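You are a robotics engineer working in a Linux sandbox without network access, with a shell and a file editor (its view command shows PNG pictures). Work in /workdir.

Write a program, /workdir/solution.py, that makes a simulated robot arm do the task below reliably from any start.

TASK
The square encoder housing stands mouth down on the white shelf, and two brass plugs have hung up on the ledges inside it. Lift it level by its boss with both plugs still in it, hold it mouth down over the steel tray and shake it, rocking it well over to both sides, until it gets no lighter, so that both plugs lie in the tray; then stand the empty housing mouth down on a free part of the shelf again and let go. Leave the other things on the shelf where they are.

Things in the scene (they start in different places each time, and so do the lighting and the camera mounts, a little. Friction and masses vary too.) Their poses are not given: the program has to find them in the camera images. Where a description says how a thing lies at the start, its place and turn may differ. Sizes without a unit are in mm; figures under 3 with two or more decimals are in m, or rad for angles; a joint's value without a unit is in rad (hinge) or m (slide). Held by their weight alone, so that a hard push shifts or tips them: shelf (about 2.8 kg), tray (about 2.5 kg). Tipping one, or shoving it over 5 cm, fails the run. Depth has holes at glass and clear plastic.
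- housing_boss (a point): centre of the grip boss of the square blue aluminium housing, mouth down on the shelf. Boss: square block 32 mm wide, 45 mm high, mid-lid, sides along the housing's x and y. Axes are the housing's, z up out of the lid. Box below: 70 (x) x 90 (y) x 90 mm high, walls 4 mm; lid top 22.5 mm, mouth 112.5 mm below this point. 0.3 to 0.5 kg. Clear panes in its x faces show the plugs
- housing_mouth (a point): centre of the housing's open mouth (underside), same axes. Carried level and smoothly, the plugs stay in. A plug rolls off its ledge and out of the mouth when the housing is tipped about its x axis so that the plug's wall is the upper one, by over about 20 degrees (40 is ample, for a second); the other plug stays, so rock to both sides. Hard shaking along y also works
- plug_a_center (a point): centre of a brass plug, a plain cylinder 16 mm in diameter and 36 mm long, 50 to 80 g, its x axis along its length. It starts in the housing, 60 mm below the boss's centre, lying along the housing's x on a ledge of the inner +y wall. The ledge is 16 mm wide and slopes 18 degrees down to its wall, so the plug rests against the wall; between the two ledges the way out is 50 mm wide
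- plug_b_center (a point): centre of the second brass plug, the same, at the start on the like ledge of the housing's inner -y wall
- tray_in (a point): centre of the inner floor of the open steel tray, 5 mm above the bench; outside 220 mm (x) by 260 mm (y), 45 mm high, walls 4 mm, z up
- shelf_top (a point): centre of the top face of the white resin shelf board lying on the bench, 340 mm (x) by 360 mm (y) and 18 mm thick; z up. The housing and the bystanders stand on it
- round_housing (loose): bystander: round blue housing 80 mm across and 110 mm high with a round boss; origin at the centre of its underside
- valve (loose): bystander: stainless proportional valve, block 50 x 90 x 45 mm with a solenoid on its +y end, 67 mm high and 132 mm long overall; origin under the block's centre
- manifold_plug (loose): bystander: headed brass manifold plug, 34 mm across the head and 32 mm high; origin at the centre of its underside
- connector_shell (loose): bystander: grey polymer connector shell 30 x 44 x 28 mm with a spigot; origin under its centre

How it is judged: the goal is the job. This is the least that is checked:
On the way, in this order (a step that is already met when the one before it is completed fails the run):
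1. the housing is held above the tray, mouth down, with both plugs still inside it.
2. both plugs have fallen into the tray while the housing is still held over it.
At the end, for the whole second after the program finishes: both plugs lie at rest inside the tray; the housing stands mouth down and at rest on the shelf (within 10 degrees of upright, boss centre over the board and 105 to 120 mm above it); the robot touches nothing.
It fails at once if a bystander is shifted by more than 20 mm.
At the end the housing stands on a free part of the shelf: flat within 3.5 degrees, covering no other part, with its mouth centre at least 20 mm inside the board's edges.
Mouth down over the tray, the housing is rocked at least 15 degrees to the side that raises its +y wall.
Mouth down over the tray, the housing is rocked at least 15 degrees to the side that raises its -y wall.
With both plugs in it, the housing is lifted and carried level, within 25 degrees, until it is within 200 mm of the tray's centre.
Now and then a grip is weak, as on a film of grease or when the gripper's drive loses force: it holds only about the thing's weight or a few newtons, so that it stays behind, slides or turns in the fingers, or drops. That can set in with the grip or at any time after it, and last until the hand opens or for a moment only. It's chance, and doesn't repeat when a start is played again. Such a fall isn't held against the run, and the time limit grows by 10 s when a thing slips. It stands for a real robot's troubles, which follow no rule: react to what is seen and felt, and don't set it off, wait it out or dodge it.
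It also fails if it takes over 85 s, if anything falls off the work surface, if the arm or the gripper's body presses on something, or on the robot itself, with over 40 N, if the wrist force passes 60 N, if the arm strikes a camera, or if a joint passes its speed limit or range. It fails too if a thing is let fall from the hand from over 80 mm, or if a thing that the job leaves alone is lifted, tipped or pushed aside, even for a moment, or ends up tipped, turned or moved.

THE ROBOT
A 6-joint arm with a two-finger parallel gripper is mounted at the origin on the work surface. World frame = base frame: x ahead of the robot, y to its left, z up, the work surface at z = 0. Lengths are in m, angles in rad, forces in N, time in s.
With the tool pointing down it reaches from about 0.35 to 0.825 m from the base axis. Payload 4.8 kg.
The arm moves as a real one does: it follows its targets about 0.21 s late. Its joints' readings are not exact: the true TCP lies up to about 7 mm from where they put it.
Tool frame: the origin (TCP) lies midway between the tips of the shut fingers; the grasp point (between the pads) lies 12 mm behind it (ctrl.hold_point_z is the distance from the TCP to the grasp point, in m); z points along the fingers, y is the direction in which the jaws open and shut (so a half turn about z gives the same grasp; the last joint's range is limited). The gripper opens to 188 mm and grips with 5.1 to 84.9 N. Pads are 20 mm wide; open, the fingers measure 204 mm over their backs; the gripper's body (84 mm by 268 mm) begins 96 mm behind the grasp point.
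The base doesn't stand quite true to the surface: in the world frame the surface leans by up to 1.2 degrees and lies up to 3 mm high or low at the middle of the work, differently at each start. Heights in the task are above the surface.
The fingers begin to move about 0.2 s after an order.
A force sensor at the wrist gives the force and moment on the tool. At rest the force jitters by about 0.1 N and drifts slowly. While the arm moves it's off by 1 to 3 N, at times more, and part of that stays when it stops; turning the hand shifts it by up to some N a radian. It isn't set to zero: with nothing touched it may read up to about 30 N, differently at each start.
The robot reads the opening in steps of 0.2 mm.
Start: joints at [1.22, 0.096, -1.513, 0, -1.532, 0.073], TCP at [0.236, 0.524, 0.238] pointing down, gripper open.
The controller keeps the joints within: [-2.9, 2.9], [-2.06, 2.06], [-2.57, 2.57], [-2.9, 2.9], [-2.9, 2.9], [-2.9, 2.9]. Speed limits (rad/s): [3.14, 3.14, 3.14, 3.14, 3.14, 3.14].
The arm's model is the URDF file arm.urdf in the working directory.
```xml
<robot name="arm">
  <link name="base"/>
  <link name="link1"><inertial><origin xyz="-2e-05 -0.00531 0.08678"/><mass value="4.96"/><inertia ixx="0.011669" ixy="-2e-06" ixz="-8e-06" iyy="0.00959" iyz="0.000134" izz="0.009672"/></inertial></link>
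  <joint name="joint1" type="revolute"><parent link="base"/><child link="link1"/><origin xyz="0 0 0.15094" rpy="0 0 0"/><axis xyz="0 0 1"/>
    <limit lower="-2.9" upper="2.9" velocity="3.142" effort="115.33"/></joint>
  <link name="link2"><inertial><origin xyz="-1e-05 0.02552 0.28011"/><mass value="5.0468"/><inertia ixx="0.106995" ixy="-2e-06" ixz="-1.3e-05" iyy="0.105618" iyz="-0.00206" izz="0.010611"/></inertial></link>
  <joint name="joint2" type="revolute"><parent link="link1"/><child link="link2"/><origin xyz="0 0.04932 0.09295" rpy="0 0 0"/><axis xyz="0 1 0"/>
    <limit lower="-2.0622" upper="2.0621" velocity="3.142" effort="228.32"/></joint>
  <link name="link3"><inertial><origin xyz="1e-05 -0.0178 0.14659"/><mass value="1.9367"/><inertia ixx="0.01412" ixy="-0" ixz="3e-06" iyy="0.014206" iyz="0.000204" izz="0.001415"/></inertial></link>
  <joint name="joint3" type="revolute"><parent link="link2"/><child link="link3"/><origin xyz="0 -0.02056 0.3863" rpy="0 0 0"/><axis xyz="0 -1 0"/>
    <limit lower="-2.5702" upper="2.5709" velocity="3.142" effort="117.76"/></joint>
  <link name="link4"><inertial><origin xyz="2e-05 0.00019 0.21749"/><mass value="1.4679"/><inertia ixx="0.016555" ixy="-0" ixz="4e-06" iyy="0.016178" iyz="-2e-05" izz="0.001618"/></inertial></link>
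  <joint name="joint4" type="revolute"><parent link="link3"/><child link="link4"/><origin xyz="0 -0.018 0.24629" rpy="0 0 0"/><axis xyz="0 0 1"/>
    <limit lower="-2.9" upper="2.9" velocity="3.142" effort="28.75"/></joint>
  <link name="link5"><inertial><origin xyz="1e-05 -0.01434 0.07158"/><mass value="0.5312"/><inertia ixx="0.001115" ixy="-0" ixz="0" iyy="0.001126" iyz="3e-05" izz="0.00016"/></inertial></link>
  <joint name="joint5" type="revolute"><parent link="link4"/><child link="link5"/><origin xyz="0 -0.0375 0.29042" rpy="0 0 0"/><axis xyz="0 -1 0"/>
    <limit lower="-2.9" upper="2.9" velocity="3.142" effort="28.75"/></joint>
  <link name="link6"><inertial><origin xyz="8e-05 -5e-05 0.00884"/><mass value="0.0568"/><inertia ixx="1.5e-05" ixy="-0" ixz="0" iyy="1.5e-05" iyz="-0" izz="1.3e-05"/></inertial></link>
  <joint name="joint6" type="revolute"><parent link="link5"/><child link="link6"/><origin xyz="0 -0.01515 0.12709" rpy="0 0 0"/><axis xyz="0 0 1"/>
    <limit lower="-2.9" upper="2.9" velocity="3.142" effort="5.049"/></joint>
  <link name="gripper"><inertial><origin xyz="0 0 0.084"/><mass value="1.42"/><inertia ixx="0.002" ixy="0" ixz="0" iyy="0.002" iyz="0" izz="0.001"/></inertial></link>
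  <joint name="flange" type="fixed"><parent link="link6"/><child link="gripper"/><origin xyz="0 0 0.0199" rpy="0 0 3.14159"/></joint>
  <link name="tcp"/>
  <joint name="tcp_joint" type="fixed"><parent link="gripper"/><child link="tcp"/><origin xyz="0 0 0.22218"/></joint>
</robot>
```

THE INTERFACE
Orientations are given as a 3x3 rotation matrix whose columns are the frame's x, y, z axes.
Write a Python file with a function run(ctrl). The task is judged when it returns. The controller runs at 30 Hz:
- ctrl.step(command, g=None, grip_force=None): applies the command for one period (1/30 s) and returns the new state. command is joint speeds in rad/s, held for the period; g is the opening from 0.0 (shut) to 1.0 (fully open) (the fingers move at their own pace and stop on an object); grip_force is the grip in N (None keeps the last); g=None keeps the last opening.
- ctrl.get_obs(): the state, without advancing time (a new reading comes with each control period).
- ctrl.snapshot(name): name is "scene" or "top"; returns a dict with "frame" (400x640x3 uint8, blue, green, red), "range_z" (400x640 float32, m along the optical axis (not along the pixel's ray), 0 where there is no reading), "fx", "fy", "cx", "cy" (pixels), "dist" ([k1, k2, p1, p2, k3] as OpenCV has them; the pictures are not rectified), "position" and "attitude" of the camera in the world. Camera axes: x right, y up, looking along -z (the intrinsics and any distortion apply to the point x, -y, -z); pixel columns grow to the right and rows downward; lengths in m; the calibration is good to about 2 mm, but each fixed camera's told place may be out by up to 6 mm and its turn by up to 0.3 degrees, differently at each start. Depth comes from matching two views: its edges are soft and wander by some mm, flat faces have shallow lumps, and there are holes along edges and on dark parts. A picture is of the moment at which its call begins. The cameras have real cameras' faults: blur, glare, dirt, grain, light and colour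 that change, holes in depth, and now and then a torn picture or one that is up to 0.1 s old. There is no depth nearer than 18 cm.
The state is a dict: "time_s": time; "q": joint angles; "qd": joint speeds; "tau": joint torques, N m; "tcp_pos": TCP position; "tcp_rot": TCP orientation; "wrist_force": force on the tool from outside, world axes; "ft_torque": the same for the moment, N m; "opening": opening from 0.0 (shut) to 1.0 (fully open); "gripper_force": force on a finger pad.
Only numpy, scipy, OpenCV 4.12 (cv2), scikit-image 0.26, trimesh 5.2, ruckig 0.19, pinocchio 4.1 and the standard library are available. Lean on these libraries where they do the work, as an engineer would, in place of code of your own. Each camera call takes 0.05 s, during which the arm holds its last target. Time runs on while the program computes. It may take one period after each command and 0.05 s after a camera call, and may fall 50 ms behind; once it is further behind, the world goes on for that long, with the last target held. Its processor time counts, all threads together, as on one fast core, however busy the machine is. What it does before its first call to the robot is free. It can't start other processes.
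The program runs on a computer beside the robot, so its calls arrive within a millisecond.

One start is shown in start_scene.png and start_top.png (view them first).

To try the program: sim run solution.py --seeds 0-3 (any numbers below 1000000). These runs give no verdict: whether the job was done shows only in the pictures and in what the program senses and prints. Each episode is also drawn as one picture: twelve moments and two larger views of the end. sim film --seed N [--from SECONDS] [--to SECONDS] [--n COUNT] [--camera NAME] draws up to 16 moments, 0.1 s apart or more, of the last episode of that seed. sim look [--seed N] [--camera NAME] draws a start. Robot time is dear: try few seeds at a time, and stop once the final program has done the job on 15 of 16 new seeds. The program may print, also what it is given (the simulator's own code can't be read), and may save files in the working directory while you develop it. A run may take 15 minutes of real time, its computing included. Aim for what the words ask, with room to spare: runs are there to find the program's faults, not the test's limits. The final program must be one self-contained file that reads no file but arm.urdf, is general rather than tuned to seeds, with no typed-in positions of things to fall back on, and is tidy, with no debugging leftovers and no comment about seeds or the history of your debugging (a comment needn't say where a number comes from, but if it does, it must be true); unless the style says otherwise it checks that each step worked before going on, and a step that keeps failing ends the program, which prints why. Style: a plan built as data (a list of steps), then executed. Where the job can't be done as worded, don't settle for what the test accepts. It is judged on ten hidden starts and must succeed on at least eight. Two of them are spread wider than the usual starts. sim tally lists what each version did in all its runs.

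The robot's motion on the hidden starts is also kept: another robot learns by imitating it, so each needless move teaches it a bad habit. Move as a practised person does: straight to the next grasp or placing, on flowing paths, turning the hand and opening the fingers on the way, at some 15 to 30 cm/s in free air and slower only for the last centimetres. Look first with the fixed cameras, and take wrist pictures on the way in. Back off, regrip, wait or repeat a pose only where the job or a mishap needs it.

View /workdir/start_scene.png

View /workdir/start_top.png

```bash
cd /workdir; ls -la; sim --help; cat arm.urdf | head -50; nproc; python -V
```

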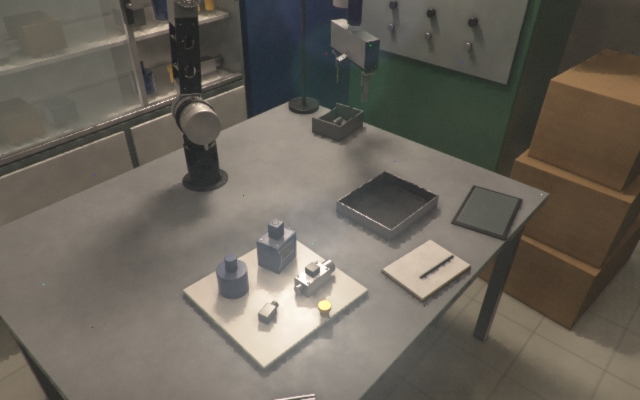

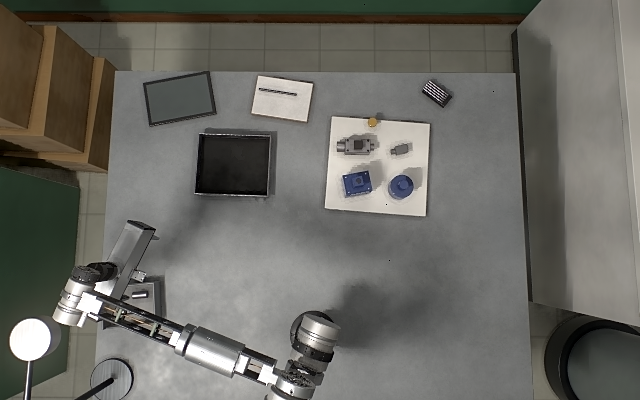

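```text
total 608
drwxr-xr-x  3 agent agent   4096 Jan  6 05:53 .
drwxr-xr-x 23 root  root    4096 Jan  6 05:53 ..
-rw-r--r--  1 agent agent   3037 Jan  1  1970 arm.urdf
drwxr-xr-x  2 agent agent   4096 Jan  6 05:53 pics
-rw-r--r--  1 agent agent 310595 Jan  1  1970 start_scene.png
-rw-r--r--  1 agent agent 292909 Jan  1  1970 start_top.png
usage: sim [-h] {run,look,film,tally} ...

positional arguments:
  {run,look,film,tally}

options:
  -h, --help            show this help message and exit
<robot name="arm">
  <link name="base"/>
  <link name="link1"><inertial><origin xyz="-2e-05 -0.00531 0.08678"/><mass value="4.96"/><inertia ixx="0.011669" ixy="-2e-06" ixz="-8e-06" iyy="0.00959" iyz="0.000134" izz="0.009672"/></inertial></link>
  <joint name="joint1" type="revolute"><parent link="base"/><child link="link1"/><origin xyz="0 0 0.15094" rpy="0 0 0"/><axis xyz="0 0 1"/>
    <limit lower="-2.9" upper="2.9" velocity="3.142" effort="115.33"/></joint>
  <link name="link2"><inertial><origin xyz="-1e-05 0.02552 0.28011"/><mass value="5.0468"/><inertia ixx="0.106995" ixy="-2e-06" ixz="-1.3e-05" iyy="0.105618" iyz="-0.00206" izz="0.010611"/></inertial></link>
  <joint name="joint2" type="revolute"><parent link="link1"/><child link="link2"/><origin xyz="0 0.04932 0.09295" rpy="0 0 0"/><axis xyz="0 1 0"/>
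    <limit lower="-2.0622" upper="2.0621" velocity="3.142" effort="228.32"/></joint>
  <link name="link3"><inertial><origin xyz="1e-05 -0.0178 0.14659"/><mass value="1.9367"/><inertia ixx="0.01412" ixy="-0" ixz="3e-06" iyy="0.014206" iyz="0.000204" izz="0.001415"/></inertial></link>
  <joint name="joint3" type="revolute"><parent link="link2"/><child link="link3"/><origin xyz="0 -0.02056 0.3863" rpy="0 0 0"/><axis xyz="0 -1 0"/>
    <limit lower="-2.5702" upper="2.5709" velocity="3.142" effort="117.76"/></joint>
  <link name="link4"><inertial><origin xyz="2e-05 0.00019 0.21749"/><mass value="1.4679"/><inertia ixx="0.016555" ixy="-0" ixz="4e-06" iyy="0.016178" iyz="-2e-05" izz="0.001618"/></inertial></link>
  <joint name="joint4" type="revolute"><parent link="link3"/><child link="link4"/><origin xyz="0 -0.018 0.24629" rpy="0 0 0"/><axis xyz="0 0 1"/>
    <limit lower="-2.9" upper="2.9" velocity="3.142" effort="28.75"/></joint>
  <link name="link5"><inertial><origin xyz="1e-05 -0.01434 0.07158"/><mass value="0.5312"/><inertia ixx="0.001115" ixy="-0" ixz="0" iyy="0.001126" iyz="3e-05" izz="0.00016"/></inertial></link>
  <joint name="joint5" type="revolute"><parent link="link4"/><child link="link5"/><origin xyz="0 -0.0375 0.29042" rpy="0 0 0"/><axis xyz="0 -1 0"/>
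    <limit lower="-2.9" upper="2.9" velocity="3.142" effort="28.75"/></joint>
  <link name="link6"><inertial><origin xyz="8e-05 -5e-05 0.00884"/><mass value="0.0568"/><inertia ixx="1.5e-05" ixy="-0" ixz="0" iyy="1.5e-05" iyz="-0" izz="1.3e-05"/></inertial></link>
  <joint name="joint6" type="revolute"><parent link="link5"/><child link="link6"/><origin xyz="0 -0.01515 0.12709" rpy="0 0 0"/><axis xyz="0 0 1"/>
    <limit lower="-2.9" upper="2.9" velocity="3.142" effort="5.049"/></joint>
  <link name="gripper"><inertial><origin xyz="0 0 0.084"/><mass value="1.42"/><inertia ixx="0.002" ixy="0" ixz="0" iyy="0.002" iyz="0" izz="0.001"/></inertial></link>
  <joint name="flange" type="fixed"><parent link="link6"/><child link="gripper"/><origin xyz="0 0 0.0199" rpy="0 0 3.14159"/></joint>
  <link name="tcp"/>
  <joint name="tcp_joint" type="fixed"><parent link="gripper"/><child link="tcp"/><origin xyz="0 0 0.22218"/></joint>
</robot>4
Python 3.13.15
```

```bash
cd /workdir; for c in run look film tally; do sim $c --help; done; ls pics; for s in 1 2 3 4 5 6; do sim look --seed $s --camera top; done; ls pics
```

```text
usage: sim run [-h] [--seeds SEEDS] [--film] program

positional arguments:
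  program

options:
  -h, --help     show this help message and exit
  --seeds SEEDS
  --film
usage: sim look [-h] [--seed SEED] [--camera CAMERA]

options:
  -h, --help       show this help message and exit
  --seed SEED
  --camera CAMERA
usage: sim film [-h] [--seed SEED] [--from START] [--to STOP] [--n N]
                [--camera CAMERA]

options:
  -h, --help       show this help message and exit
  --seed SEED
  --from START
  --to STOP
  --n N
  --camera CAMERA
usage: sim tally [-h] [program]

positional arguments:
  program

options:
  -h, --help  show this help message and exit
picture: /workdir/pics/look_1.png
picture: /workdir/pics/look_2.png
picture: /workdir/pics/look_3.png
picture: /workdir/pics/look_4.png
picture: /workdir/pics/look_5.png
picture: /workdir/pics/look_6.png
look_1.png
look_2.png
look_3.png
look_4.png
look_5.png
look_6.png
```

```bash
cd /workdir; mkdir -p data; cat > cap.py <<'E'
import numpy as np, pickle, os, glob
def run(ctrl):
    o=ctrl.get_obs()
    d={'obs':o,'top':[],'scene':[]}
    for i in range(3):
        for n in ('top','scene'):
            d[n].append(ctrl.snapshot(n))
    k=len(glob.glob('data/cap_*.pkl'))
    tag='%.5f'%d['top'][0]['position'][0]
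    pickle.dump(d,open('data/cap_%s.pkl'%tag,'wb'))
    print(tag, ctrl.hold_point_z, [a for a in dir(ctrl) if a[0]!='_'])
    print(o)
    for n in ('top','scene'): print({a:b for a,b in d[n][0].items() if a not in('frame','range_z')})
E
sim run cap.py --seeds 0-7; ls data pics
python -c "
import cv2,numpy as np
im=[cv2.imread(f'pics/look_{i}.png') for i in range(1,7)]
print(im[0].shape)
cv2.imwrite('m.png',np.vstack([np.hstack(im[i:i+2]) for i in (0,2,4)]))"
```

View /workdir/m.png

```text
seed 0: ran (1.6 s)
  peaks (forces smoothed over 0.04 s; joint_speed as a share of its limit): {'wrist_N': 0.05, 'joint_speed': 0.0}
  printed:
    0.28772 0.0115 ['IKError', 'get_obs', 'hold_point_z', 'snapshot', 'step']
    {'time_s': 0.0, 'q': array([ 1.21995253,  0.10126922, -1.51324269,  0.00464227, -1.52832697,
            0.07320505]), 'qd': array([ 1.85964637e-03, -9.18841117e-04, -2.31075347e-03, -1.08234874e-03,
           -2.50825715e-03, -3.90258636e-05]), 'tau': array([-6.88290873e-02, -2.27297128e+01,  2.57704181e+01, -1.24240683e+00,
            1.88314970e-02,  3.83285171e-03]), 'tcp_pos': array([0.2352761 , 0.52595776, 0.23534581]), 'tcp_rot': array([[ 4.11632542e-01,  9.11337350e-01, -4.78368037e-03],
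           [ 9.11348531e-01, -4.11635366e-01,  4.24193753e-04],
           [-1.58254841e-03, -4.53421203e-03, -9.99988468e-01]]), 'wrist_force': array([  6.02918095,  11.74383764, -19.68086292]), 'ft_torque': array([ 0.27094907, -0.3500204 , -0.12451651]), 'gripper_force': 0.0, 'opening': 0.9995854591836735}
    {'fx': 493.37, 'fy': 493.37, 'cx': 316.42, 'cy': 177.2, 'dist': array([0., 0., 0., 0., 0.]), 'position': array([ 0.28771999, -0.05162688,  1.75787074]), 'attitude': array([[-0.0073185 ,  0.98775593, -0.1558354 ],
           [-0.99991833, -0.00886146, -0.00920881],
           [-0.01047698,  0.15575528,  0.98774011]])}
    {'fx': 493.22222222222223, 'fy': 493.22222222222223, 'cx': 314.9444444444444, 'cy': 219.16666666666666, 'dist': array([0.0107, 0.    , 0.    , 0.    , 0.    ]), 'position': array([ 1.27820713, -0.87211654,  0.97862271]), 'attitude': array([[ 0.74953922, -0.41071506,  0.51913783],
           [ 0.66190321,  0.45474773, -0.59589314],
           [ 0.00866554,  0.79026428,  0.61270488]])}
seed 1: ran (1.6 s)
  peaks (forces smoothed over 0.04 s; joint_speed as a share of its limit): {'wrist_N': 2.22, 'joint_speed': 0.01}
  printed:
    0.29907 0.0115 ['IKError', 'get_obs', 'hold_point_z', 'snapshot', 'step']
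    {'time_s': 0.0, 'q': array([ 1.22354067,  0.10092531, -1.51928408,  0.00427927, -1.53291401,
            0.07334377]), 'qd': array([-8.72290130e-06, -7.06215455e-03,  7.64628532e-03, -2.34268918e-03,
            4.89065618e-03,  2.25933170e-03]), 'tau': array([-3.73503457e-01, -2.22242092e+01,  1.93062172e+01, -1.19533920e+00,
            1.21619258e-02,  8.79786356e-03]), 'tcp_pos': array([0.23212744, 0.52292451, 0.23234745]), 'tcp_rot': array([[ 0.40843122,  0.91275452, -0.00794482],
           [ 0.91271265, -0.40849419, -0.00938655],
           [-0.01181303, -0.00341758, -0.99992438]]), 'wrist_force': array([  1.79188222, -11.08469418,  -5.07198045]), 'ft_torque': array([-0.10822046,  0.05486743, -0.13933823]), 'gripper_force': 0.0, 'opening': 0.9995854591836735}
    {'fx': 493.37, 'fy': 493.37, 'cx': 316.42, 'cy': 177.2, 'dist': array([0., 0., 0., 0., 0.]), 'position': array([ 0.29906855, -0.01953566,  1.78048595]), 'attitude': array([[-2.00120678e-02,  9.89167777e-01, -1.45418797e-01],
           [-9.99791977e-01, -2.03722206e-02, -9.87762867e-04],
           [-3.93956701e-03,  1.45368780e-01,  9.89369697e-01]])}
    {'fx': 493.22222222222223, 'fy': 493.22222222222223, 'cx': 314.9444444444444, 'cy': 219.16666666666666, 'dist': array([0.0107, 0.    , 0.    , 0.    , 0.    ]), 'position': array([ 1.29623673, -0.88155211,  0.93563507]), 'attitude': array([[ 0.75660646, -0.38198127,  0.53069481],
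           [ 0.65384619,  0.44898404, -0.60901435],
           [-0.00564143,  0.80777698,  0.58946122]])}
seed 2: ran (1.6 s)
  peaks (forces smoothed over 0.04 s; joint_speed as a share of its limit): {'wrist_N': 1.98, 'joint_speed': 0.01}
  printed:
    0.27477 0.0115 ['IKError', 'get_obs', 'hold_point_z', 'snapshot', 'step']
    {'time_s': 0.0, 'q': array([ 1.2195059 ,  0.10097181, -1.51942083,  0.00452   , -1.52808596,
            0.07324596]), 'qd': array([-0.00059344, -0.00881528,  0.01100237, -0.00234987,  0.00588449,
           -0.00240632]), 'tau': array([ 5.36242734e-03, -2.27619324e+01,  1.94045350e+01, -1.23865317e+00,
           -4.08065594e-02, -6.92338188e-03]), 'tcp_pos': array([0.23474656, 0.52363567, 0.23221935]), 'tcp_rot': array([[ 0.41206459,  0.91113066, -0.00660941],
           [ 0.9111262 , -0.4120982 , -0.00491095],
           [-0.00719824, -0.00399838, -0.9999661 ]]), 'wrist_force': array([ -0.4493938 ,  -4.31526036, -16.86003152]), 'ft_torque': array([ 0.16600021,  0.22092985, -0.05911191]), 'gripper_force': 0.0, 'opening': 0.9995854591836735}
    {'fx': 493.37, 'fy': 493.37, 'cx': 316.42, 'cy': 177.2, 'dist': array([0., 0., 0., 0., 0.]), 'position': array([ 0.27476556, -0.02924474,  1.78024969]), 'attitude': array([[ 0.01442511,  0.98642723, -0.16356416],
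           [-0.99988061,  0.01513666,  0.00310472],
           [ 0.0055384 ,  0.16349985,  0.98652781]])}
    {'fx': 493.22222222222223, 'fy': 493.22222222222223, 'cx': 314.9444444444444, 'cy': 219.16666666666666, 'dist': array([0.0107, 0.    , 0.    , 0.    , 0.    ]), 'position': array([ 1.29376024, -0.86842562,  0.9617789 ]), 'attitude': array([[ 0.75013742, -0.40095586,  0.52585954],
           [ 0.66123787,  0.46398574, -0.58947579],
           [-0.00763756,  0.78990609,  0.61318027]])}
seed 3: ran (1.6 s)
  peaks (forces smoothed over 0.04 s; joint_speed as a share of its limit): {'wrist_N': 0.16, 'joint_speed': 0.0}
  printed:
    0.25874 0.0115 ['IKError', 'get_obs', 'hold_point_z', 'snapshot', 'step']
    {'time_s': 0.0, 'q': array([ 1.21622948,  0.09646795, -1.51323965,  0.00460159, -1.52815152,
            0.07291331]), 'qd': array([-0.00345569,  0.00116181,  0.00109519, -0.00068493, -0.00126243,
           -0.00111094]), 'tau': array([ 4.14552104e-01, -3.49868456e+01,  2.57768614e+01, -1.18774431e+00,
            2.57030555e-02, -1.17534326e-03]), 'tcp_pos': array([0.23728159, 0.52516714, 0.23810951]), 'tcp_rot': array([[ 0.41475485,  0.9099282 , -0.00301505],
           [ 0.90992689, -0.41473736,  0.00509781],
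           [ 0.00338818, -0.00485782, -0.99998246]]), 'wrist_force': array([ 5.50939446, -0.08463047,  0.39247495]), 'ft_torque': array([-0.00842565, -0.07029106, -0.02998164]), 'gripper_force': 0.0, 'opening': 0.9995854591836735}
    {'fx': 493.37, 'fy': 493.37, 'cx': 316.42, 'cy': 177.2, 'dist': array([0., 0., 0., 0., 0.]), 'position': array([ 0.2587426 , -0.03157235,  1.77495169]), 'attitude': array([[ 0.02331711,  0.98715921, -0.15802847],
           [-0.99969625,  0.02176111, -0.01156973],
           [-0.00798229,  0.15825024,  0.98736677]])}
    {'fx': 493.22222222222223, 'fy': 493.22222222222223, 'cx': 314.9444444444444, 'cy': 219.16666666666666, 'dist': array([0.0107, 0.    , 0.    , 0.    , 0.    ]), 'position': array([ 1.27700937, -0.87607332,  0.98018956]), 'attitude': array([[ 0.74688685, -0.4243889 ,  0.51191219],
           [ 0.66481022,  0.46073239, -0.58800768],
           [ 0.01368941,  0.77949966,  0.62625304]])}
seed 4: ran (1.6 s)
  peaks (forces smoothed over 0.04 s; joint_speed as a share of its limit): {'wrist_N': 0.09, 'joint_speed': 0.0}
  printed:
    0.29161 0.0115 ['IKError', 'get_obs', 'hold_point_z', 'snapshot', 'step']
    {'time_s': 0.0, 'q': array([ 1.22354222,  0.10126496, -1.51326574,  0.00455021, -1.53416091,
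            0.07347546]), 'qd': array([-1.77318445e-03,  8.01234434e-04, -8.45019191e-05, -2.85447784e-03,
           -9.61752370e-04,  5.13352761e-04]), 'tau': array([-2.53851005e-01, -2.23450521e+01,  2.58275461e+01, -1.21660482e+00,
            1.20615273e-02, -5.32960787e-03]), 'tcp_pos': array([0.2326822 , 0.52475408, 0.2353496 ]), 'tcp_rot': array([[ 0.40856855,  0.91270311, -0.00669145],
           [ 0.91269752, -0.40860365, -0.00512727],
           [-0.00741383, -0.00401243, -0.99996447]]), 'wrist_force': array([-13.6407874 ,  -1.0840529 ,  -4.15880261]), 'ft_torque': array([ 0.01558052,  0.4212741 , -0.14043412]), 'gripper_force': 0.0, 'opening': 0.9995854591836735}
    {'fx': 493.37, 'fy': 493.37, 'cx': 316.42, 'cy': 177.2, 'dist': array([0., 0., 0., 0., 0.]), 'position': array([ 0.29161001, -0.02829874,  1.78582114]), 'attitude': array([[ 0.01180242,  0.98840835, -0.15135932],
           [-0.99991699,  0.01088379, -0.00689623],
           [-0.00516893,  0.15142815,  0.98845475]])}
    {'fx': 493.22222222222223, 'fy': 493.22222222222223, 'cx': 314.9444444444444, 'cy': 219.16666666666666, 'dist': array([0.0107, 0.    , 0.    , 0.    , 0.    ]), 'position': array([ 1.30537607, -0.84194215,  0.96922962]), 'attitude': array([[ 0.74171858, -0.38991284,  0.54573027],
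           [ 0.67037439,  0.45675963, -0.584781  ],
           [-0.02125394,  0.79958653,  0.60017468]])}
seed 5: ran (1.6 s)
  peaks (forces smoothed over 0.04 s; joint_speed as a share of its limit): {'wrist_N': 0.02, 'joint_speed': 0.0}
  printed:
    0.28021 0.0115 ['IKError', 'get_obs', 'hold_point_z', 'snapshot', 'step']
    {'time_s': 0.0, 'q': array([ 1.22021774,  0.09645735, -1.51323279,  0.00459757, -1.52815364,
            0.07325452]), 'qd': array([ 0.00106608,  0.00250807, -0.00105873, -0.00212419,  0.00056493,
           -0.00019468]), 'tau': array([-1.01551695e-01, -3.51223221e+01,  2.57506958e+01, -1.23271192e+00,
           -2.91119092e-03,  4.42473839e-03]), 'tcp_pos': array([0.23518727, 0.52611064, 0.2381195 ]), 'tcp_rot': array([[ 0.41143337,  0.91143482, -0.00302633],
           [ 0.91143349, -0.41141584,  0.00509878],
           [ 0.00340213, -0.0048561 , -0.99998242]]), 'wrist_force': array([  2.75216438, -13.83667522,  -2.68206648]), 'ft_torque': array([-0.84979323, -0.2816772 ,  0.56810352]), 'gripper_force': 0.0, 'opening': 0.9995854591836735}
    {'fx': 493.37, 'fy': 493.37, 'cx': 316.42, 'cy': 177.2, 'dist': array([0., 0., 0., 0., 0.]), 'position': array([ 0.28021205, -0.04001284,  1.76664063]), 'attitude': array([[-0.01608867,  0.98809672, -0.15299031],
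           [-0.99984962, -0.01688925, -0.00393459],
           [-0.00647165,  0.152904  ,  0.98821986]])}
    {'fx': 493.22222222222223, 'fy': 493.22222222222223, 'cx': 314.9444444444444, 'cy': 219.16666666666666, 'dist': array([0.0107, 0.    , 0.    , 0.    , 0.    ]), 'position': array([ 1.28454416, -0.8899331 ,  0.95556597]), 'attitude': array([[ 0.7485521 , -0.41425011,  0.51775148],
           [ 0.66254631,  0.4360733 , -0.60899299],
           [ 0.02649782,  0.79889732,  0.60088347]])}
seed 6: ran (1.6 s)
  peaks (forces smoothed over 0.04 s; joint_speed as a share of its limit): {'wrist_N': 0.22, 'joint_speed': 0.0}
  printed:
    0.33199 0.0115 ['IKError', 'get_obs', 'hold_point_z', 'snapshot', 'step']
    {'time_s': 0.0, 'q': array([ 1.22350173,  0.10127628, -1.51327039,  0.00443982, -1.53292865,
            0.07367865]), 'qd': array([-0.00104916,  0.00263182,  0.00125908, -0.00061142, -0.00084599,
            0.00084953]), 'tau': array([-3.51339265e-01, -2.25395798e+01,  2.58030049e+01, -1.19613839e+00,
            1.39371303e-02,  4.15994718e-03]), 'tcp_pos': array([0.2328961 , 0.52515693, 0.23534331]), 'tcp_rot': array([[ 0.40879511,  0.9126053 , -0.00617378],
           [ 0.91260517, -0.40882225, -0.00402099],
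           [-0.00619355, -0.00399046, -0.99997286]]), 'wrist_force': array([-6.19457675, 15.578682  ,  1.74706721]), 'ft_torque': array([0.40782376, 0.14493323, 0.06481498]), 'gripper_force': 0.0, 'opening': 0.9995854591836735}
    {'fx': 493.37, 'fy': 493.37, 'cx': 316.42, 'cy': 177.2, 'dist': array([0., 0., 0., 0., 0.]), 'position': array([ 0.33198706, -0.04180596,  1.7753395 ]), 'attitude': array([[ 1.26771609e-02,  9.91224129e-01, -1.31582733e-01],
           [-9.99919535e-01,  1.26277284e-02, -1.21012632e-03],
           [ 4.62084609e-04,  1.31587487e-01,  9.91304454e-01]])}
    {'fx': 493.22222222222223, 'fy': 493.22222222222223, 'cx': 314.9444444444444, 'cy': 219.16666666666666, 'dist': array([0.0107, 0.    , 0.    , 0.    , 0.    ]), 'position': array([ 1.29339161, -0.87035242,  0.96697948]), 'attitude': array([[ 0.75280384, -0.3943583 ,  0.52703691],
           [ 0.65822677,  0.45694178, -0.59828231],
           [-0.00488759,  0.79729903,  0.60356472]])}
seed 7: ran (1.6 s)
  peaks (forces smoothed over 0.04 s; joint_speed as a share of its limit): {'wrist_N': 2.07, 'joint_speed': 0.01}
  printed:
    0.24992 0.0115 ['IKError', 'get_obs', 'hold_point_z', 'snapshot', 'step']
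    {'time_s': 0.0, 'q': array([ 1.21809189,  0.10100296, -1.5193785 ,  0.00445208, -1.52857893,
            0.0731279 ]), 'qd': array([ 6.48361135e-05, -7.64392890e-03,  9.44513903e-03, -6.88946174e-04,
            4.03560030e-03, -1.72594556e-03]), 'tau': array([ 1.24233535e-01, -2.29283024e+01,  1.93270890e+01, -1.19824677e+00,
           -2.91026675e-01, -1.32845602e-02]), 'tcp_pos': array([0.23545311, 0.52313934, 0.23222886]), 'tcp_rot': array([[ 0.41323918,  0.91059773, -0.00671917],
           [ 0.91059019, -0.41327544, -0.00537713],
           [-0.00767328, -0.00389637, -0.99996297]]), 'wrist_force': array([  3.26433896, -10.9504058 ,   1.23108009]), 'ft_torque': array([-0.22346438, -0.07446828, -0.01294957]), 'gripper_force': 0.0, 'opening': 0.9995854591836735}
    {'fx': 493.37, 'fy': 493.37, 'cx': 316.42, 'cy': 177.2, 'dist': array([0., 0., 0., 0., 0.]), 'position': array([ 0.24991766, -0.05948682,  1.75880179]), 'attitude': array([[ 0.02967666,  0.98409638, -0.17513881],
           [-0.99930646,  0.02526744, -0.02735251],
           [-0.0224922 ,  0.17582908,  0.98416372]])}
    {'fx': 493.22222222222223, 'fy': 493.22222222222223, 'cx': 314.9444444444444, 'cy': 219.16666666666666, 'dist': array([0.0107, 0.    , 0.    , 0.    , 0.    ]), 'position': array([ 1.26325417, -0.893683  ,  0.94076721]), 'attitude': array([[ 0.770076  , -0.37961859,  0.51271111],
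           [ 0.63791705,  0.46664648, -0.6126197 ],
           [-0.00669301,  0.79883089,  0.60151843]])}
8 run
data:
cap_0.24992.pkl
cap_0.25874.pkl
cap_0.27477.pkl
cap_0.28021.pkl
cap_0.28772.pkl
cap_0.29161.pkl
cap_0.29907.pkl
cap_0.33199.pkl

pics:
look_1.png
look_2.png
look_3.png
look_4.png
look_5.png
look_6.png
(400, 640, 3)
```

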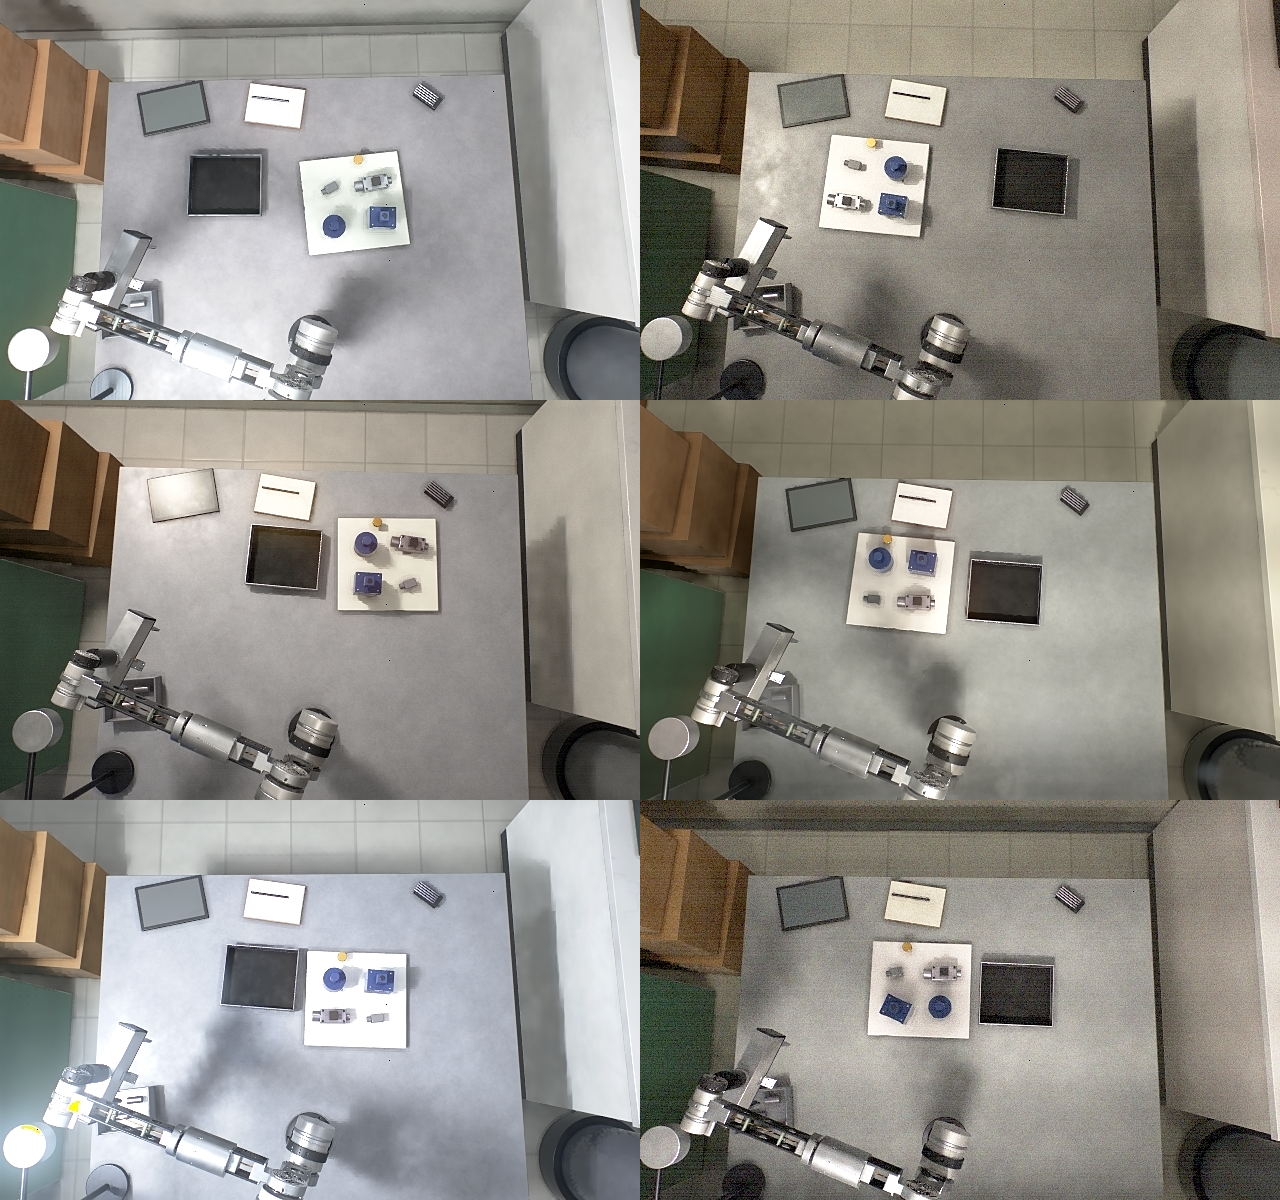

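```bash
cd /workdir; cat > viz.py <<'E'
import pickle,glob,numpy as np,cv2
def cloud(s):
    h,w=s['range_z'].shape
    u,v=np.meshgrid(np.arange(w),np.arange(h))
    K=np.array([[s['fx'],0,s['cx']],[0,s['fy'],s['cy']],[0,0,1]])
    n=cv2.undistortPoints(np.stack([u,v],-1).reshape(-1,1,2).astype(np.float32),K,s['dist']).reshape(h,w,2)
    z=s['range_z']
    P=np.stack([n[...,0]*z,-n[...,1]*z,-z],-1)@s['attitude'].T+s['position']
    return P,z>0
if __name__=='__main__':
  fs=sorted(glob.glob('data/cap_*'))
  for name,box in(('top',(90,270,170,460)),('scene',(160,380,170,460))):
    rows=[]
    for f in fs[:4]:
        d=pickle.load(open(f,'rb'));s=d[name][0]
        P,ok=cloud(s)
        c=cv2.applyColorMap(np.clip((P[...,2]+.02)/.19*255,0,255).astype(np.uint8),cv2.COLORMAP_TURBO);c[~ok]=0
        a,b,e,g=box
        rows.append(cv2.resize(np.hstack([s['frame'][a:b,e:g],c[a:b,e:g]]),None,fx=2.5,fy=2.5,interpolation=cv2.INTER_NEAREST))
    cv2.imwrite(f'm_{name}.png',np.vstack(rows))
E
python viz.py
```

View /workdir/m_top.png

View /workdir/m_scene.png

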